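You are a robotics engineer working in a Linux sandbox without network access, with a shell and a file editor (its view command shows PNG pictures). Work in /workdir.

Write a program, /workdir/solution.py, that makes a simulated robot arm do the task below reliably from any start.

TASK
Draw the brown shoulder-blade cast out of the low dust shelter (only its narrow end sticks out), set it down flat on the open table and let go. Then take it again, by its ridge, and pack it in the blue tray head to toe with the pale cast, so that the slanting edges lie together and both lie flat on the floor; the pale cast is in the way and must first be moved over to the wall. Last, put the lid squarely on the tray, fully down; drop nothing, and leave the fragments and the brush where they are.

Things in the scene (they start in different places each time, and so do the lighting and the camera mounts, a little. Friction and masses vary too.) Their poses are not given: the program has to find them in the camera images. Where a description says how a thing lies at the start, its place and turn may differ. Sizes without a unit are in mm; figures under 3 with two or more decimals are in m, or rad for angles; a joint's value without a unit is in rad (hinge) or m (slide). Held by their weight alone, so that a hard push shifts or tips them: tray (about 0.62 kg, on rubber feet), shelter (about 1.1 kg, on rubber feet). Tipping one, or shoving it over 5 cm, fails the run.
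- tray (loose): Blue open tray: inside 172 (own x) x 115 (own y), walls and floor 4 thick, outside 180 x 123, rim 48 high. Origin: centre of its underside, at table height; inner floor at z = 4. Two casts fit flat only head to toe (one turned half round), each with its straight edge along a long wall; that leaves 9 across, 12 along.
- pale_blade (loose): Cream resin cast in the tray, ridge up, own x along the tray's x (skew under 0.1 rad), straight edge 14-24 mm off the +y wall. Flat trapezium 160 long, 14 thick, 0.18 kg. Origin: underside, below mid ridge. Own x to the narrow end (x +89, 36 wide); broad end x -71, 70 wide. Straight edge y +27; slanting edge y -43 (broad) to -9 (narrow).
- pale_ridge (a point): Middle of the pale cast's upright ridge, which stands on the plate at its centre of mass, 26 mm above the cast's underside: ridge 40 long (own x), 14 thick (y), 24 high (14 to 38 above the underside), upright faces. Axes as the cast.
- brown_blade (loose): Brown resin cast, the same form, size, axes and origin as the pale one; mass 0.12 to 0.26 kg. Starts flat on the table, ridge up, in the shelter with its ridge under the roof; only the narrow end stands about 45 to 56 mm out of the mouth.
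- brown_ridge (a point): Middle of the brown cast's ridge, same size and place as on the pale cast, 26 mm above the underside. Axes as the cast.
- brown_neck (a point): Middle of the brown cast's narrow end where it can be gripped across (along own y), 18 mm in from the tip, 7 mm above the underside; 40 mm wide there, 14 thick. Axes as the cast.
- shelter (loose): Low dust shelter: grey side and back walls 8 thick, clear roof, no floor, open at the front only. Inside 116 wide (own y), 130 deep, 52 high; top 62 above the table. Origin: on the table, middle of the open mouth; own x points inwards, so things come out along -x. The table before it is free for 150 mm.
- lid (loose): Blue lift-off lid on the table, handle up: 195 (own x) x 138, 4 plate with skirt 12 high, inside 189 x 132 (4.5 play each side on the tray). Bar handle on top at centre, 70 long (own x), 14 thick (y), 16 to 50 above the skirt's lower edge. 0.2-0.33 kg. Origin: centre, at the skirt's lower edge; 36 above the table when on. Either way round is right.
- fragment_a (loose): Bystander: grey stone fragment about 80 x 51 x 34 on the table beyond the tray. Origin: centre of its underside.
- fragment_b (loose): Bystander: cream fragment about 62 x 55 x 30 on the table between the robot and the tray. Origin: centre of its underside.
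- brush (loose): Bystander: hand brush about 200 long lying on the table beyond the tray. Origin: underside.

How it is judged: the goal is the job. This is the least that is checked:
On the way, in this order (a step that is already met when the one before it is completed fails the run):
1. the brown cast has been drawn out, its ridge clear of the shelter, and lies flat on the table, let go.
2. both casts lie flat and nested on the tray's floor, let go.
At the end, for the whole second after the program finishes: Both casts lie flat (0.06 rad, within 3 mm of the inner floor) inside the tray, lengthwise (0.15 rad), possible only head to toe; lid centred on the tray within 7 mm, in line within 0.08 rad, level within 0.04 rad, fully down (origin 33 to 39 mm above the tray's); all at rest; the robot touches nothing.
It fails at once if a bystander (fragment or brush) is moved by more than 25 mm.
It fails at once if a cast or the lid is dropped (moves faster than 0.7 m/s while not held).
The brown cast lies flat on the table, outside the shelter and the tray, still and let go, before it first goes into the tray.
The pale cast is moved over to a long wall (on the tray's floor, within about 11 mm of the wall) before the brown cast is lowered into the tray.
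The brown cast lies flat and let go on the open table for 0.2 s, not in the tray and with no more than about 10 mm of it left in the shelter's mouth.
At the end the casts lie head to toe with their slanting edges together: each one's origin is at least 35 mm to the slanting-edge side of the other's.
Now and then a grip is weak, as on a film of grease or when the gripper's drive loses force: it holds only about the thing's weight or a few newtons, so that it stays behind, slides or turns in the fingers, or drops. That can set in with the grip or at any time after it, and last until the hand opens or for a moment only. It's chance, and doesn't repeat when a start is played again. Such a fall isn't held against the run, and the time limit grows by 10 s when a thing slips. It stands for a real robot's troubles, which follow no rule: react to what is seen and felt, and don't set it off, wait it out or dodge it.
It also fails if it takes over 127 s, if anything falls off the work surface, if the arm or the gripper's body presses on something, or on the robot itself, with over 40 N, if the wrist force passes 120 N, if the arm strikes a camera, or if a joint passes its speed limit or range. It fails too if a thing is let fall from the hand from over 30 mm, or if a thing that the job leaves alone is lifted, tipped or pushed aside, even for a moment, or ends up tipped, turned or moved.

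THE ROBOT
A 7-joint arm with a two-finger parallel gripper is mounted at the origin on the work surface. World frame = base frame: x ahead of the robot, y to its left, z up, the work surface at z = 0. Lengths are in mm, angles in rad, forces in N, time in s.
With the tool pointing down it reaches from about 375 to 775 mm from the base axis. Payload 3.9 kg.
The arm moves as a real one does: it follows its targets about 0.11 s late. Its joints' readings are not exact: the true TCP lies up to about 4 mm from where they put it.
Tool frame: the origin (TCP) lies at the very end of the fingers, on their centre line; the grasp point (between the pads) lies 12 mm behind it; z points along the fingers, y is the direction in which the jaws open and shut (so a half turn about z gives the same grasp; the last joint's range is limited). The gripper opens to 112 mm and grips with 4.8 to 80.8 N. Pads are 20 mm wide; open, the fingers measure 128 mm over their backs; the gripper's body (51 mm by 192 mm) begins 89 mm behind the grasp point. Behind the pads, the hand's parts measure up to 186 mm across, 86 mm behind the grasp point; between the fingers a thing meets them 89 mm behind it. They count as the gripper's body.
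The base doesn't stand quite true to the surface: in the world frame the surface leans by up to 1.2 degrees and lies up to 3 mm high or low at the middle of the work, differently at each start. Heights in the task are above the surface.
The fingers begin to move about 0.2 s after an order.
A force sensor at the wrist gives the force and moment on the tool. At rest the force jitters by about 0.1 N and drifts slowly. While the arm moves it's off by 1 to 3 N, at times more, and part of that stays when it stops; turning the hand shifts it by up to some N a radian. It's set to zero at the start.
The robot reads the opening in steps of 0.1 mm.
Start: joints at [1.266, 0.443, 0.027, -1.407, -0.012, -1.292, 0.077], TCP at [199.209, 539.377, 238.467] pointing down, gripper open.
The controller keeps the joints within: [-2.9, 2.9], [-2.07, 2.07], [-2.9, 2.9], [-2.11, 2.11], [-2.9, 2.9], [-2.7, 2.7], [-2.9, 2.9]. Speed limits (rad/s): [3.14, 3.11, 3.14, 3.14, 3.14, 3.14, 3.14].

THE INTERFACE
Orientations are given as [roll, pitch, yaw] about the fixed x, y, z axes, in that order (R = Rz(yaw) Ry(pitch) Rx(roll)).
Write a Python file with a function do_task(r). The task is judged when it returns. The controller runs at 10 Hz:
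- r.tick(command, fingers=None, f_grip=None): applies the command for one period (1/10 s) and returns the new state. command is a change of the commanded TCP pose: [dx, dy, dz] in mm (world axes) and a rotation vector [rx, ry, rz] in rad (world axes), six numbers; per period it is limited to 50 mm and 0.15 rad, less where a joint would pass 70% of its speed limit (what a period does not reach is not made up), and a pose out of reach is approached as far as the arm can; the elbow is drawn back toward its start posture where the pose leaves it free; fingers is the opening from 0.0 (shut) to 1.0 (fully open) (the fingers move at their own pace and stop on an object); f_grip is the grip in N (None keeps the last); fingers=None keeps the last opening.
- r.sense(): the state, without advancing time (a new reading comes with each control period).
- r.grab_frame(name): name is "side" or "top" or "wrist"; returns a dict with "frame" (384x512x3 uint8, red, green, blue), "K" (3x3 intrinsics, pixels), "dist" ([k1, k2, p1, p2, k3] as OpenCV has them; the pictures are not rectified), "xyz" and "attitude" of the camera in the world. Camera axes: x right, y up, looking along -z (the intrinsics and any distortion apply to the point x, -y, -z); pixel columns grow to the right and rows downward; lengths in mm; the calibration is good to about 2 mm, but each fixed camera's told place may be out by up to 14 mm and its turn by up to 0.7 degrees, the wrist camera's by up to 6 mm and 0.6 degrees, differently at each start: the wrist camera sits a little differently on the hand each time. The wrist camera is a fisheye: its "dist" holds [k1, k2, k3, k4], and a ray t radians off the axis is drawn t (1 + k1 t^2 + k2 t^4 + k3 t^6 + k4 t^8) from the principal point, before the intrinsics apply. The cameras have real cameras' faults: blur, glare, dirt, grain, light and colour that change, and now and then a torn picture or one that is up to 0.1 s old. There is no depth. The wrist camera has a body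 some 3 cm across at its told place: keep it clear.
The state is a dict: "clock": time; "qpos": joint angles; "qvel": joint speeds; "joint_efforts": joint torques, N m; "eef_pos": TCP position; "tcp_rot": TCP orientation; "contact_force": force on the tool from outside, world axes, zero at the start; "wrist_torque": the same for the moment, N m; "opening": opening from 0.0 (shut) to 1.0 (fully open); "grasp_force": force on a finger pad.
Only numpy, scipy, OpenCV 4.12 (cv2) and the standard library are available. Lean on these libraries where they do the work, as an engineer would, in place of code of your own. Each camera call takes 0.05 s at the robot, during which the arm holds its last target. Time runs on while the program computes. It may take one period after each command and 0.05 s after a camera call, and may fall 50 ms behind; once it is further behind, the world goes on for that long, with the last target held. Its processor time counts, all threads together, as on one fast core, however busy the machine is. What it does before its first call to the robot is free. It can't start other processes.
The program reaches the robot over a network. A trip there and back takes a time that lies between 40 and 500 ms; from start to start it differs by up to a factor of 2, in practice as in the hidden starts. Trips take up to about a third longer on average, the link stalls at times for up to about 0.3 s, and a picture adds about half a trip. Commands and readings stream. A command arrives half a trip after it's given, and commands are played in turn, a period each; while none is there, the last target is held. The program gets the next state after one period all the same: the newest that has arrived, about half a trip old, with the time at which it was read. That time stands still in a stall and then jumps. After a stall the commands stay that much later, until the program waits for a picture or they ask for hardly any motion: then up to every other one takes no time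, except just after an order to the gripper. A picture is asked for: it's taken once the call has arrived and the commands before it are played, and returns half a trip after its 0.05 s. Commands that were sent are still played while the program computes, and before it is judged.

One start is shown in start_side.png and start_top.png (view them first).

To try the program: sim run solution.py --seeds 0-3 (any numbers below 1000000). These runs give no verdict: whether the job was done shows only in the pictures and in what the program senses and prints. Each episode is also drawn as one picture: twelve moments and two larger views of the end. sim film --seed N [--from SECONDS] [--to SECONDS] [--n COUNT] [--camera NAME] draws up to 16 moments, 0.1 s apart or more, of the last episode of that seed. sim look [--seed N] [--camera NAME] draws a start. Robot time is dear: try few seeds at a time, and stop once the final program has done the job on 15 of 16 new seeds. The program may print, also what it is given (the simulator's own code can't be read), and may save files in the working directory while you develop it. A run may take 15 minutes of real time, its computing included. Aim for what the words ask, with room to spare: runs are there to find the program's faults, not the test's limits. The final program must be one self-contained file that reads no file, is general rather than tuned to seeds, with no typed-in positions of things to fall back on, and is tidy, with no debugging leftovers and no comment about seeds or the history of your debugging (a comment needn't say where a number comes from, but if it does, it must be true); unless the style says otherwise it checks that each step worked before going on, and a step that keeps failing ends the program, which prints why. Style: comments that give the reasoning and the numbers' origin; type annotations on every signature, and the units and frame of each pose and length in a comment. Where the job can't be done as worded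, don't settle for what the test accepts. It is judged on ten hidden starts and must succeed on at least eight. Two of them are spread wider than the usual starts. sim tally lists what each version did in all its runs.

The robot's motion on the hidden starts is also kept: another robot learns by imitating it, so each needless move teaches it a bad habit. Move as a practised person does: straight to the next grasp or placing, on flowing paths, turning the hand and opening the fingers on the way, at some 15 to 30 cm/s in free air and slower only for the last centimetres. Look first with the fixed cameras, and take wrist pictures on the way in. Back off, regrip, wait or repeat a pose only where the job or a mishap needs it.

View /workdir/start_side.png

View /workdir/start_top.png

```bash
cd /workdir; ls -la; sim --help; nproc; python3 -V; python3 -c "import matplotlib"
```

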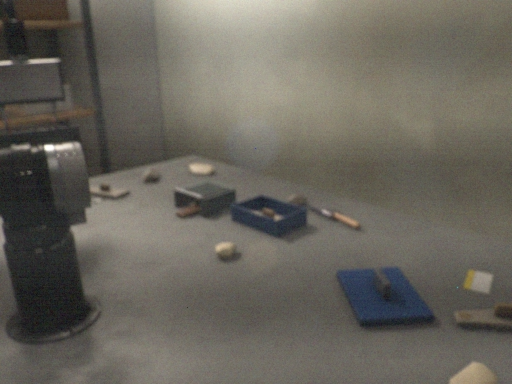

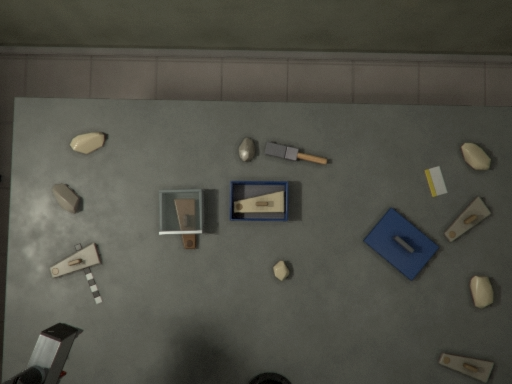

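```text
total 540
drwxr-xr-x  3 agent agent   4096 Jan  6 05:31 .
drwxr-xr-x 23 root  root    4096 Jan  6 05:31 ..
drwxr-xr-x  2 agent agent   4096 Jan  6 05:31 pics
-rw-r--r--  1 agent agent 303455 Jan  1  1970 start_side.png
-rw-r--r--  1 agent agent 231306 Jan  1  1970 start_top.png
usage: sim [-h] {run,look,film,tally} ...

positional arguments:
  {run,look,film,tally}

options:
  -h, --help            show this help message and exit
4
Python 3.13.15
Traceback (most recent call last):
  File "<string>", line 1, in <module>
    import matplotlib
ModuleNotFoundError: No module named 'matplotlib'
```

```bash
cd /workdir; sim run --help; sim look --help; sim film --help; sim tally; ls pics; pip list 2>/dev/null
```

```text
usage: sim run [-h] [--seeds SEEDS] [--film] program

positional arguments:
  program

options:
  -h, --help     show this help message and exit
  --seeds SEEDS
  --film
usage: sim look [-h] [--seed SEED] [--camera CAMERA]

options:
  -h, --help       show this help message and exit
  --seed SEED
  --camera CAMERA
usage: sim film [-h] [--seed SEED] [--from START] [--to STOP] [--n N]
                [--camera CAMERA]

options:
  -h, --help       show this help message and exit
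  --seed SEED
  --from START
  --to STOP
  --n N
  --camera CAMERA
no runs yet
```

```bash
cd /workdir; mkdir -p data; cat > probe.py <<'E'
import numpy as np, pickle, time, os
def do_task(r):
    s=r.sense(); print(s)
    out={'s':s}
    for n in ['top','side','wrist','top','side','top']:
        f=r.grab_frame(n); out.setdefault(n,[]).append(f)
        if len(out[n])==1: print(n,{k:v for k,v in f.items() if k!='frame'})
        print(r.sense()['clock'])
    k=len(os.listdir('/workdir/data'))
    pickle.dump(out,open('/workdir/data/start_%d.pkl'%int(time.time()*1000),'wb'))
E
time sim run probe.py --seeds 0-1; ls data pics; sim look --seed 2; sim look --seed 2 --camera wrist
```

```text
seed 0: ran (4.24 s)
  peaks (forces smoothed over 0.04 s; joint_speed as a share of its limit): {'wrist_N': 0.15, 'joint_speed': 0.0}
  printed:
    {'clock': 0.0, 'qpos': array([ 1.26587925,  0.44351967,  0.02753302, -1.4080114 , -0.01209933,
           -1.29165748,  0.07704389]), 'qvel': array([-6.82486636e-04, -2.80200199e-04, -7.24375898e-04,  2.98287276e-04,
            5.62234726e-04,  4.45086382e-04, -7.59889423e-05]), 'joint_efforts': array([-9.16232331e-02, -3.31667064e+01, -1.56842852e+00,  1.77742874e+01,
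           -7.29421577e-01, -1.20895068e-02,  1.56922765e-02]), 'eef_pos': array([199.01704237, 539.05974461, 237.83671418]), 'tcp_rot': array([-3.14151561e+00,  1.43906918e-03,  1.21705630e+00]), 'contact_force': array([0., 0., 0.]), 'wrist_torque': array([-0.00343315, -0.00222069, -0.005164  ]), 'grasp_force': 0.0, 'opening': 1.0005173951828725}
    top {'K': array([[491.62666667,   0.        , 260.72666667],
           [  0.        , 491.62666667, 203.44666667],
           [  0.        ,   0.        ,   1.        ]]), 'dist': array([-0.0057,  0.    ,  0.    ,  0.    ,  0.    ]), 'xyz': array([ 524.6780667 ,    2.96938901, 1580.42704398]), 'attitude': array([ 0.06003651,  0.01050041, -1.58384607])}
    0.3417
    side {'K': array([[487.04,   0.  , 267.66],
           [  0.  , 487.04, 199.82],
           [  0.  ,   0.  ,   1.  ]]), 'dist': array([-0.0148,  0.    ,  0.    ,  0.    ,  0.    ]), 'xyz': array([-272.41018358, -882.17053642,  487.69364125]), 'attitude': array([ 1.23285681,  0.0052244 , -0.77988831])}
    0.875
    wrist {'K': array([[198.0032,   0.    , 255.1256],
           [  0.    , 198.0832, 194.2456],
           [  0.    ,   0.    ,   1.    ]]), 'dist': array([-0.02034, -0.0004 , -0.00025, -0.00034]), 'xyz': array([213.08068041, 611.58455569, 428.85343025]), 'attitude': array([-2.38142046e-01, -2.14659334e-04, -3.54080179e-01])}
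    1.325
    1.8083
    2.275
    2.7833
seed 1: ran (4.46 s)
  peaks (forces smoothed over 0.04 s; joint_speed as a share of its limit): {'wrist_N': 0.15, 'joint_speed': 0.0}
  printed:
    {'clock': 0.0, 'qpos': array([ 1.26592463,  0.44353452,  0.0275005 , -1.40804138, -0.01208623,
           -1.29159359,  0.07698824]), 'qvel': array([-6.70993369e-04,  4.21924533e-05,  5.79008922e-04,  1.33243957e-03,
            4.79928363e-04, -7.07081558e-04,  3.30746399e-04]), 'joint_efforts': array([-5.71637757e-01, -3.25671819e+01, -1.68168090e+00,  1.79092702e+01,
           -7.51412209e-01,  4.12883991e-02,  1.53801534e-02]), 'eef_pos': array([199.00598938, 539.06956302, 237.81790212]), 'tcp_rot': array([-3.14151493e+00,  1.42037994e-03,  1.21712468e+00]), 'contact_force': array([0., 0., 0.]), 'wrist_torque': array([ 0.00509589, -0.01165915,  0.00344948]), 'grasp_force': 0.0, 'opening': 1.0005173951828725}
    top {'K': array([[491.62666667,   0.        , 260.72666667],
           [  0.        , 491.62666667, 203.44666667],
           [  0.        ,   0.        ,   1.        ]]), 'dist': array([-0.0057,  0.    ,  0.    ,  0.    ,  0.    ]), 'xyz': array([ 523.12577644,   35.90258987, 1594.08276021]), 'attitude': array([ 0.05179375,  0.00699637, -1.59081398])}
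    0.3417
    side {'K': array([[487.04,   0.  , 267.66],
           [  0.  , 487.04, 199.82],
           [  0.  ,   0.  ,   1.  ]]), 'dist': array([-0.0148,  0.    ,  0.    ,  0.    ,  0.    ]), 'xyz': array([-264.2073097, -862.6232607,  525.5326933]), 'attitude': array([ 1.19961071,  0.03705354, -0.79575087])}
    0.9167
    wrist {'K': array([[198.0032,   0.    , 255.1256],
           [  0.    , 198.0832, 194.2456],
           [  0.    ,   0.    ,   1.    ]]), 'dist': array([-0.02034, -0.0004 , -0.00025, -0.00034]), 'xyz': array([213.06532883, 611.58747749, 428.85722324]), 'attitude': array([-2.38139729e-01, -2.06937812e-04, -3.54058651e-01])}
    1.4167
    1.9667
    2.475
    3.0083
2 run
data:
start_1799213503005.pkl
start_1799213503272.pkl

pics:
picture: /workdir/pics/look_1.png
picture: /workdir/pics/look_2.png

real	0m3.594s
user	0m0.016s
sys	0m0.008s
```

View /workdir/pics/look_1.png

View /workdir/pics/look_2.png

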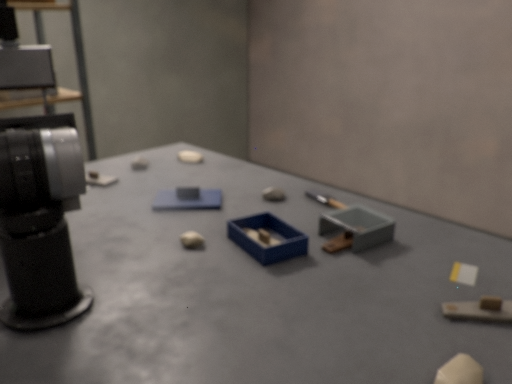

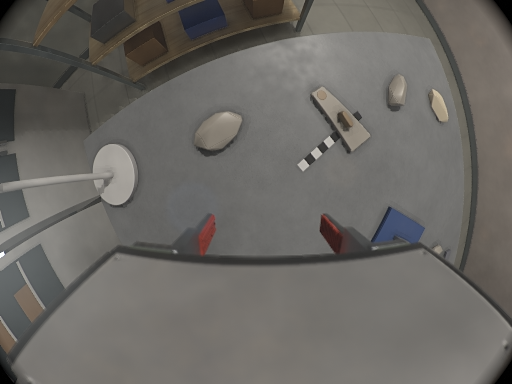

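```bash
cd /workdir; cat > probe.py <<'E'
import numpy as np, pickle, time, os
def do_task(r):
    out={'s':r.sense()}
    for n in ['top','side','top']:
        f=r.grab_frame(n); out.setdefault(n,[]).append(f)
    pickle.dump(out,open('/workdir/data/cur.pkl','wb'))
    print(r.sense()['clock'])
E
cd data; set -- start_*; mv $1 s0.pkl; mv $2 s1.pkl; cd ..
for s in $(seq 2 23); do sim run probe.py --seeds $s | tail -2 | head -1; mv data/cur.pkl data/s$s.pkl; done
cat > mont.py <<'E'
import pickle,cv2,numpy as np
for k in range(2):
  ims=[]
  for s in range(12*k,12*k+12):
    d=pickle.load(open(f'data/s{s}.pkl','rb')); im=d['top'][0]['frame'][:,:,::-1].copy()
    cv2.putText(im,str(s),(5,20),0,.7,(0,255,255),2); ims.append(im)
    print(s,d['top'][0]['xyz'].round(),d['top'][0]['attitude'].round(3),d['side'][0]['xyz'].round())
  cv2.imwrite(f'pics/m{k}.png',np.vstack([np.hstack(ims[i*3:i*3+3]) for i in range(4)]))
E
python3 mont.py
```

```text
    1.3917
    1.1167
    1.4917
    0.9083
    1.5667
    1.025
    1.3083
    1.575
    1.1667
    1.1583
    1.0
    1.1
    1.5
    0.925
    1.6167
    1.1417
    1.1333
    1.65
    1.075
    1.0417
    1.3417
    1.1083
0 [ 525.    3. 1580.] [ 0.06   0.011 -1.584] [-272. -882.  488.]
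1 [ 523.   36. 1594.] [ 0.052  0.007 -1.591] [-264. -863.  526.]
2 [ 510.   25. 1606.] [ 0.073 -0.004 -1.557] [-276. -862.  517.]
3 [ 495.   22. 1602.] [ 0.062  0.007 -1.547] [-303. -848.  474.]
4 [ 518.   26. 1597.] [ 0.059  0.009 -1.564] [-251. -891.  541.]
5 [ 511.   16. 1582.] [ 0.058  0.004 -1.592] [-294. -876.  504.]
6 [ 557.   14. 1594.] [ 0.038 -0.004 -1.555] [-268. -870.  526.]
7 [ 477.   -5. 1579.] [ 0.089  0.026 -1.537] [-298. -885.  498.]
8 [ 544.   39. 1595.] [ 0.043 -0.022 -1.55 ] [-256. -879.  546.]
9 [ 538.   47. 1601.] [ 0.058 -0.01  -1.601] [-254. -854.  532.]
10 [ 560.    5. 1607.] [ 0.018  0.009 -1.548] [-249. -855.  546.]
11 [ 491.   34. 1603.] [ 0.068  0.003 -1.575] [-267. -876.  543.]
12 [ 495.   54. 1586.] [ 0.076 -0.016 -1.571] [-299. -848.  531.]
13 [ 554.   23. 1607.] [ 0.044  0.01  -1.583] [-280. -873.  538.]
14 [ 516.   50. 1593.] [ 0.046 -0.016 -1.543] [-287. -876.  512.]
15 [ 507.   10. 1601.] [ 0.059  0.023 -1.553] [-280. -869.  507.]
16 [ 511.   22. 1602.] [ 0.067  0.004 -1.593] [-254. -887.  519.]
17 [ 527.   21. 1585.] [ 0.039  0.021 -1.554] [-285. -892.  487.]
18 [ 497.    8. 1592.] [ 0.063  0.023 -1.547] [-295. -864.  517.]
19 [ 520.   12. 1590.] [ 0.07   0.01  -1.564] [-278. -880.  503.]
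20 [ 514.   68. 1607.] [ 0.051 -0.045 -1.571] [-289. -879.  509.]
21 [ 561.   63. 1595.] [ 0.049 -0.025 -1.593] [-276. -859.  536.]
22 [ 513.   25. 1575.] [ 0.061  0.008 -1.585] [-273. -875.  535.]
23 [ 511.   47. 1610.] [ 0.053 -0.018 -1.561] [-294. -878.  534.]
```

View /workdir/pics/m0.png

View /workdir/pics/m1.png

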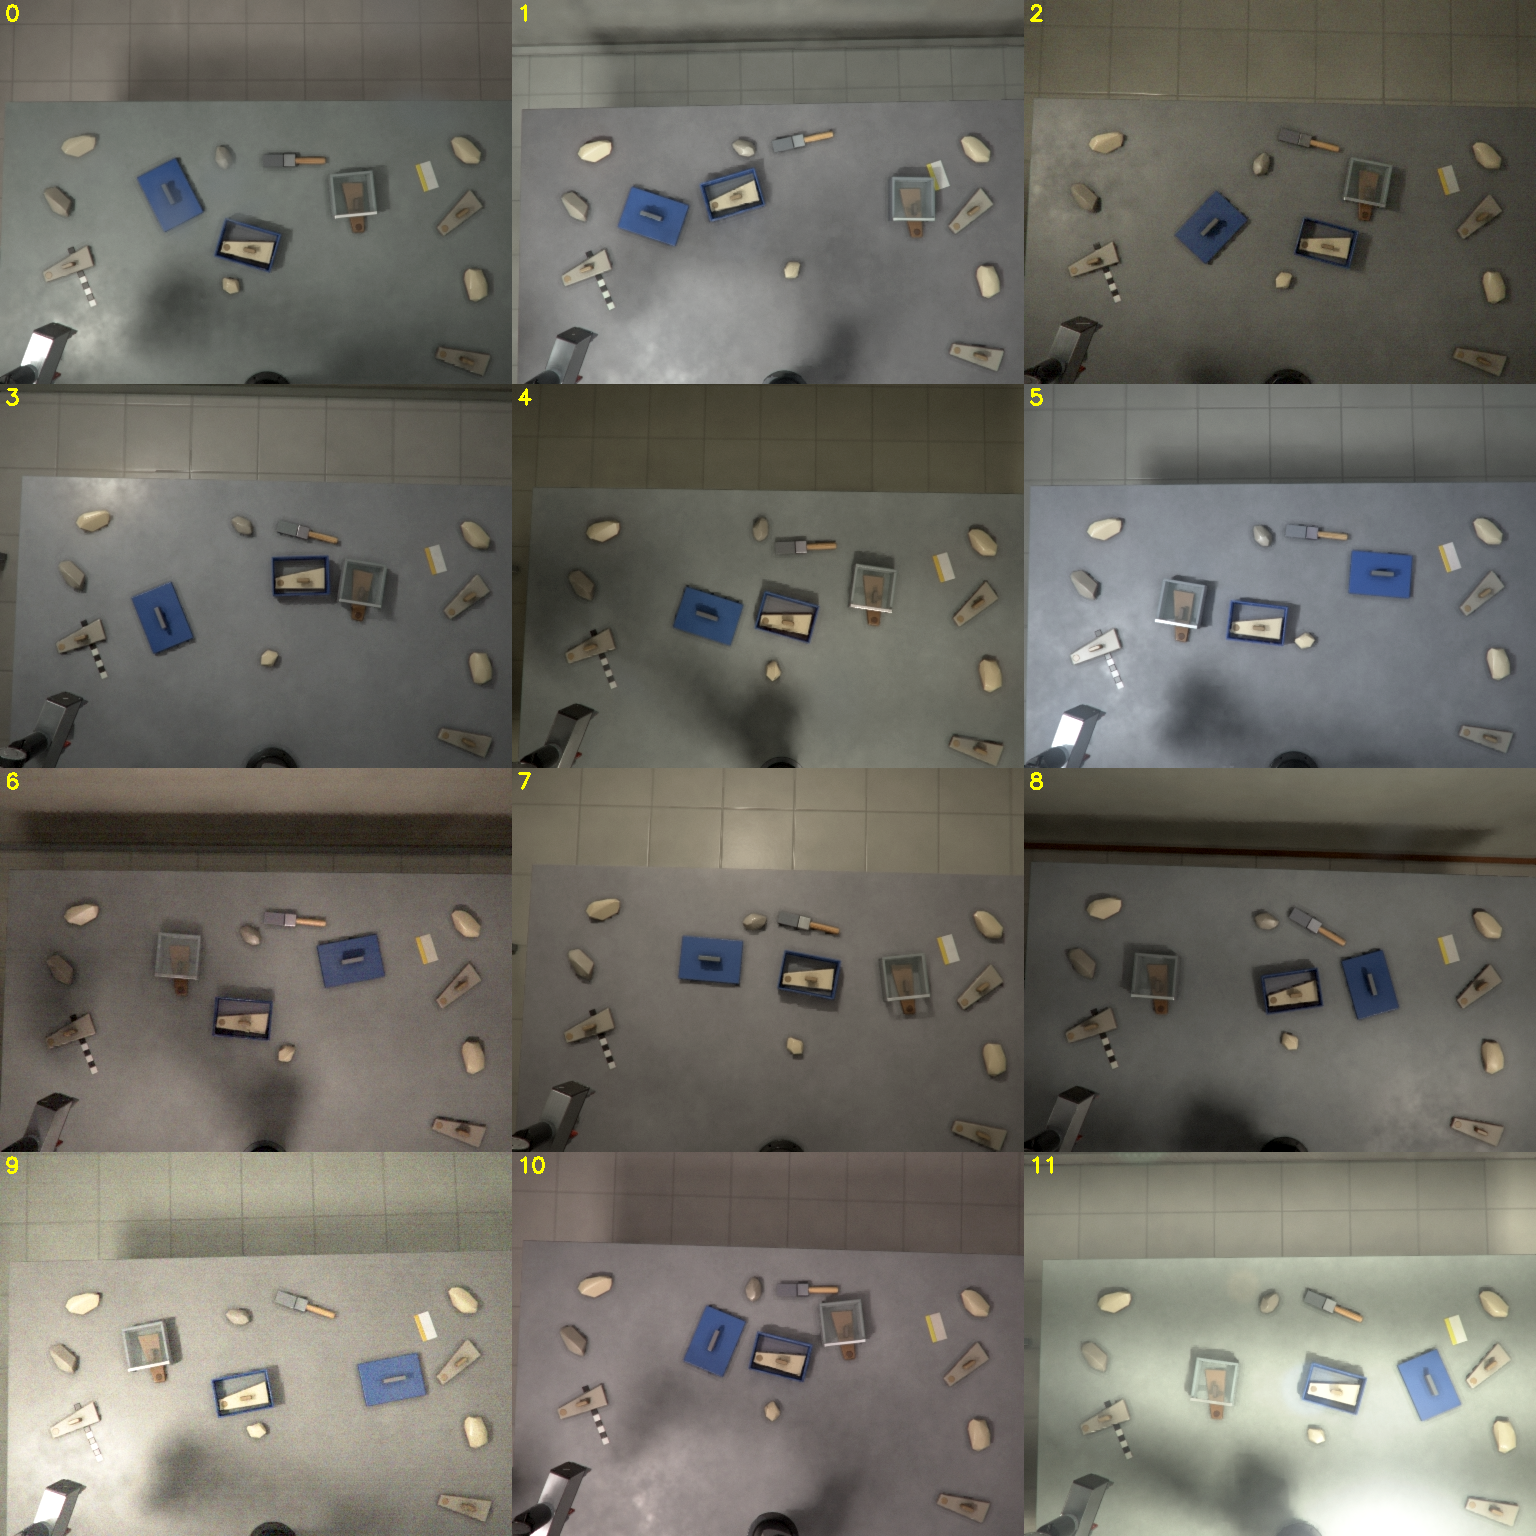

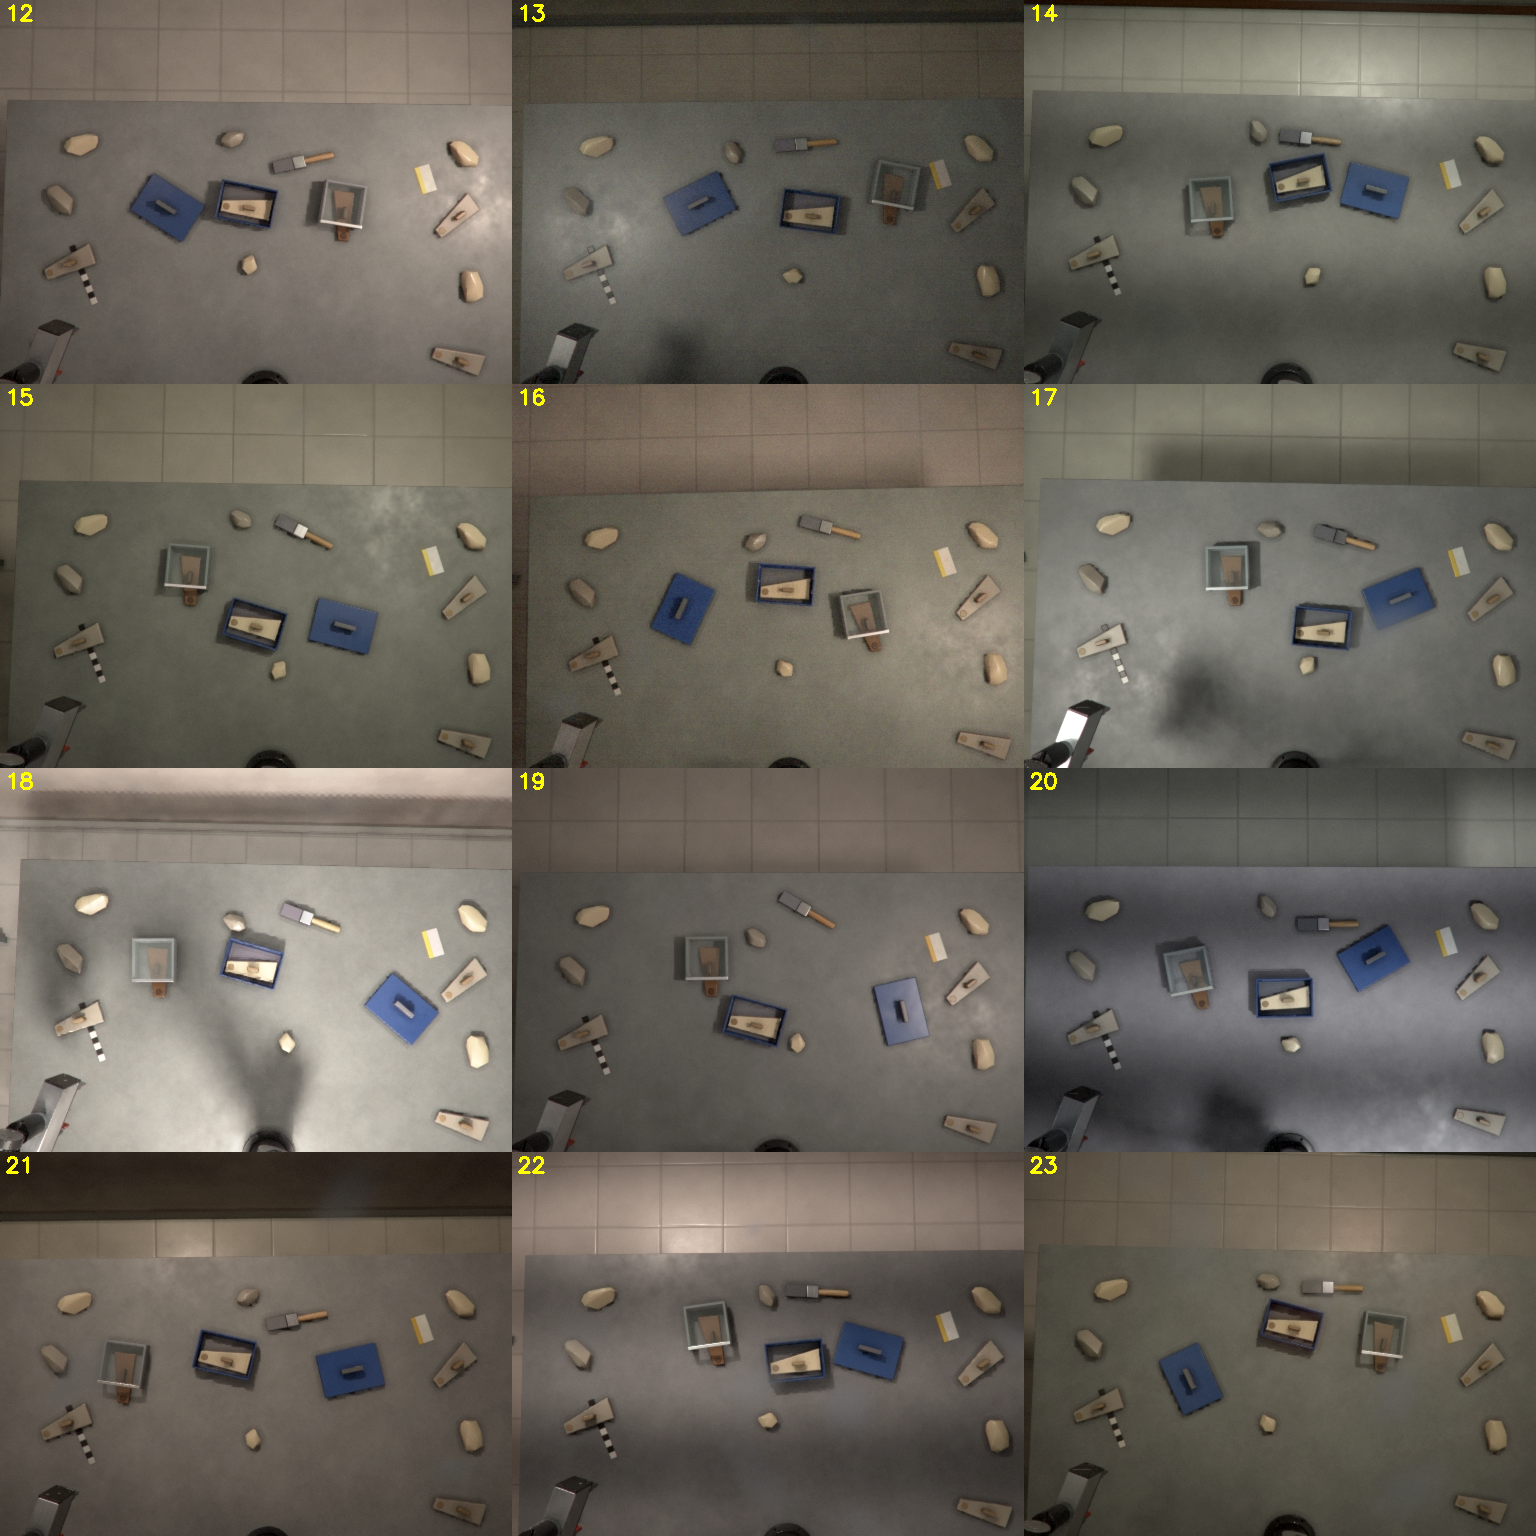

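```bash
cd /workdir; cat > z.py <<'E'
import pickle,cv2,numpy as np
ims=[]
for s in [1,6,18,21]:
    d=pickle.load(open(f'data/s{s}.pkl','rb')); im=d['top'][0]['frame'][:,:,::-1].copy()
    ims.append(cv2.resize(im[150:270,70:450],None,fx=4,fy=4,interpolation=cv2.INTER_CUBIC))
cv2.imwrite('pics/z.png',np.vstack(ims))
E
python3 z.py
```

View /workdir/pics/z.png

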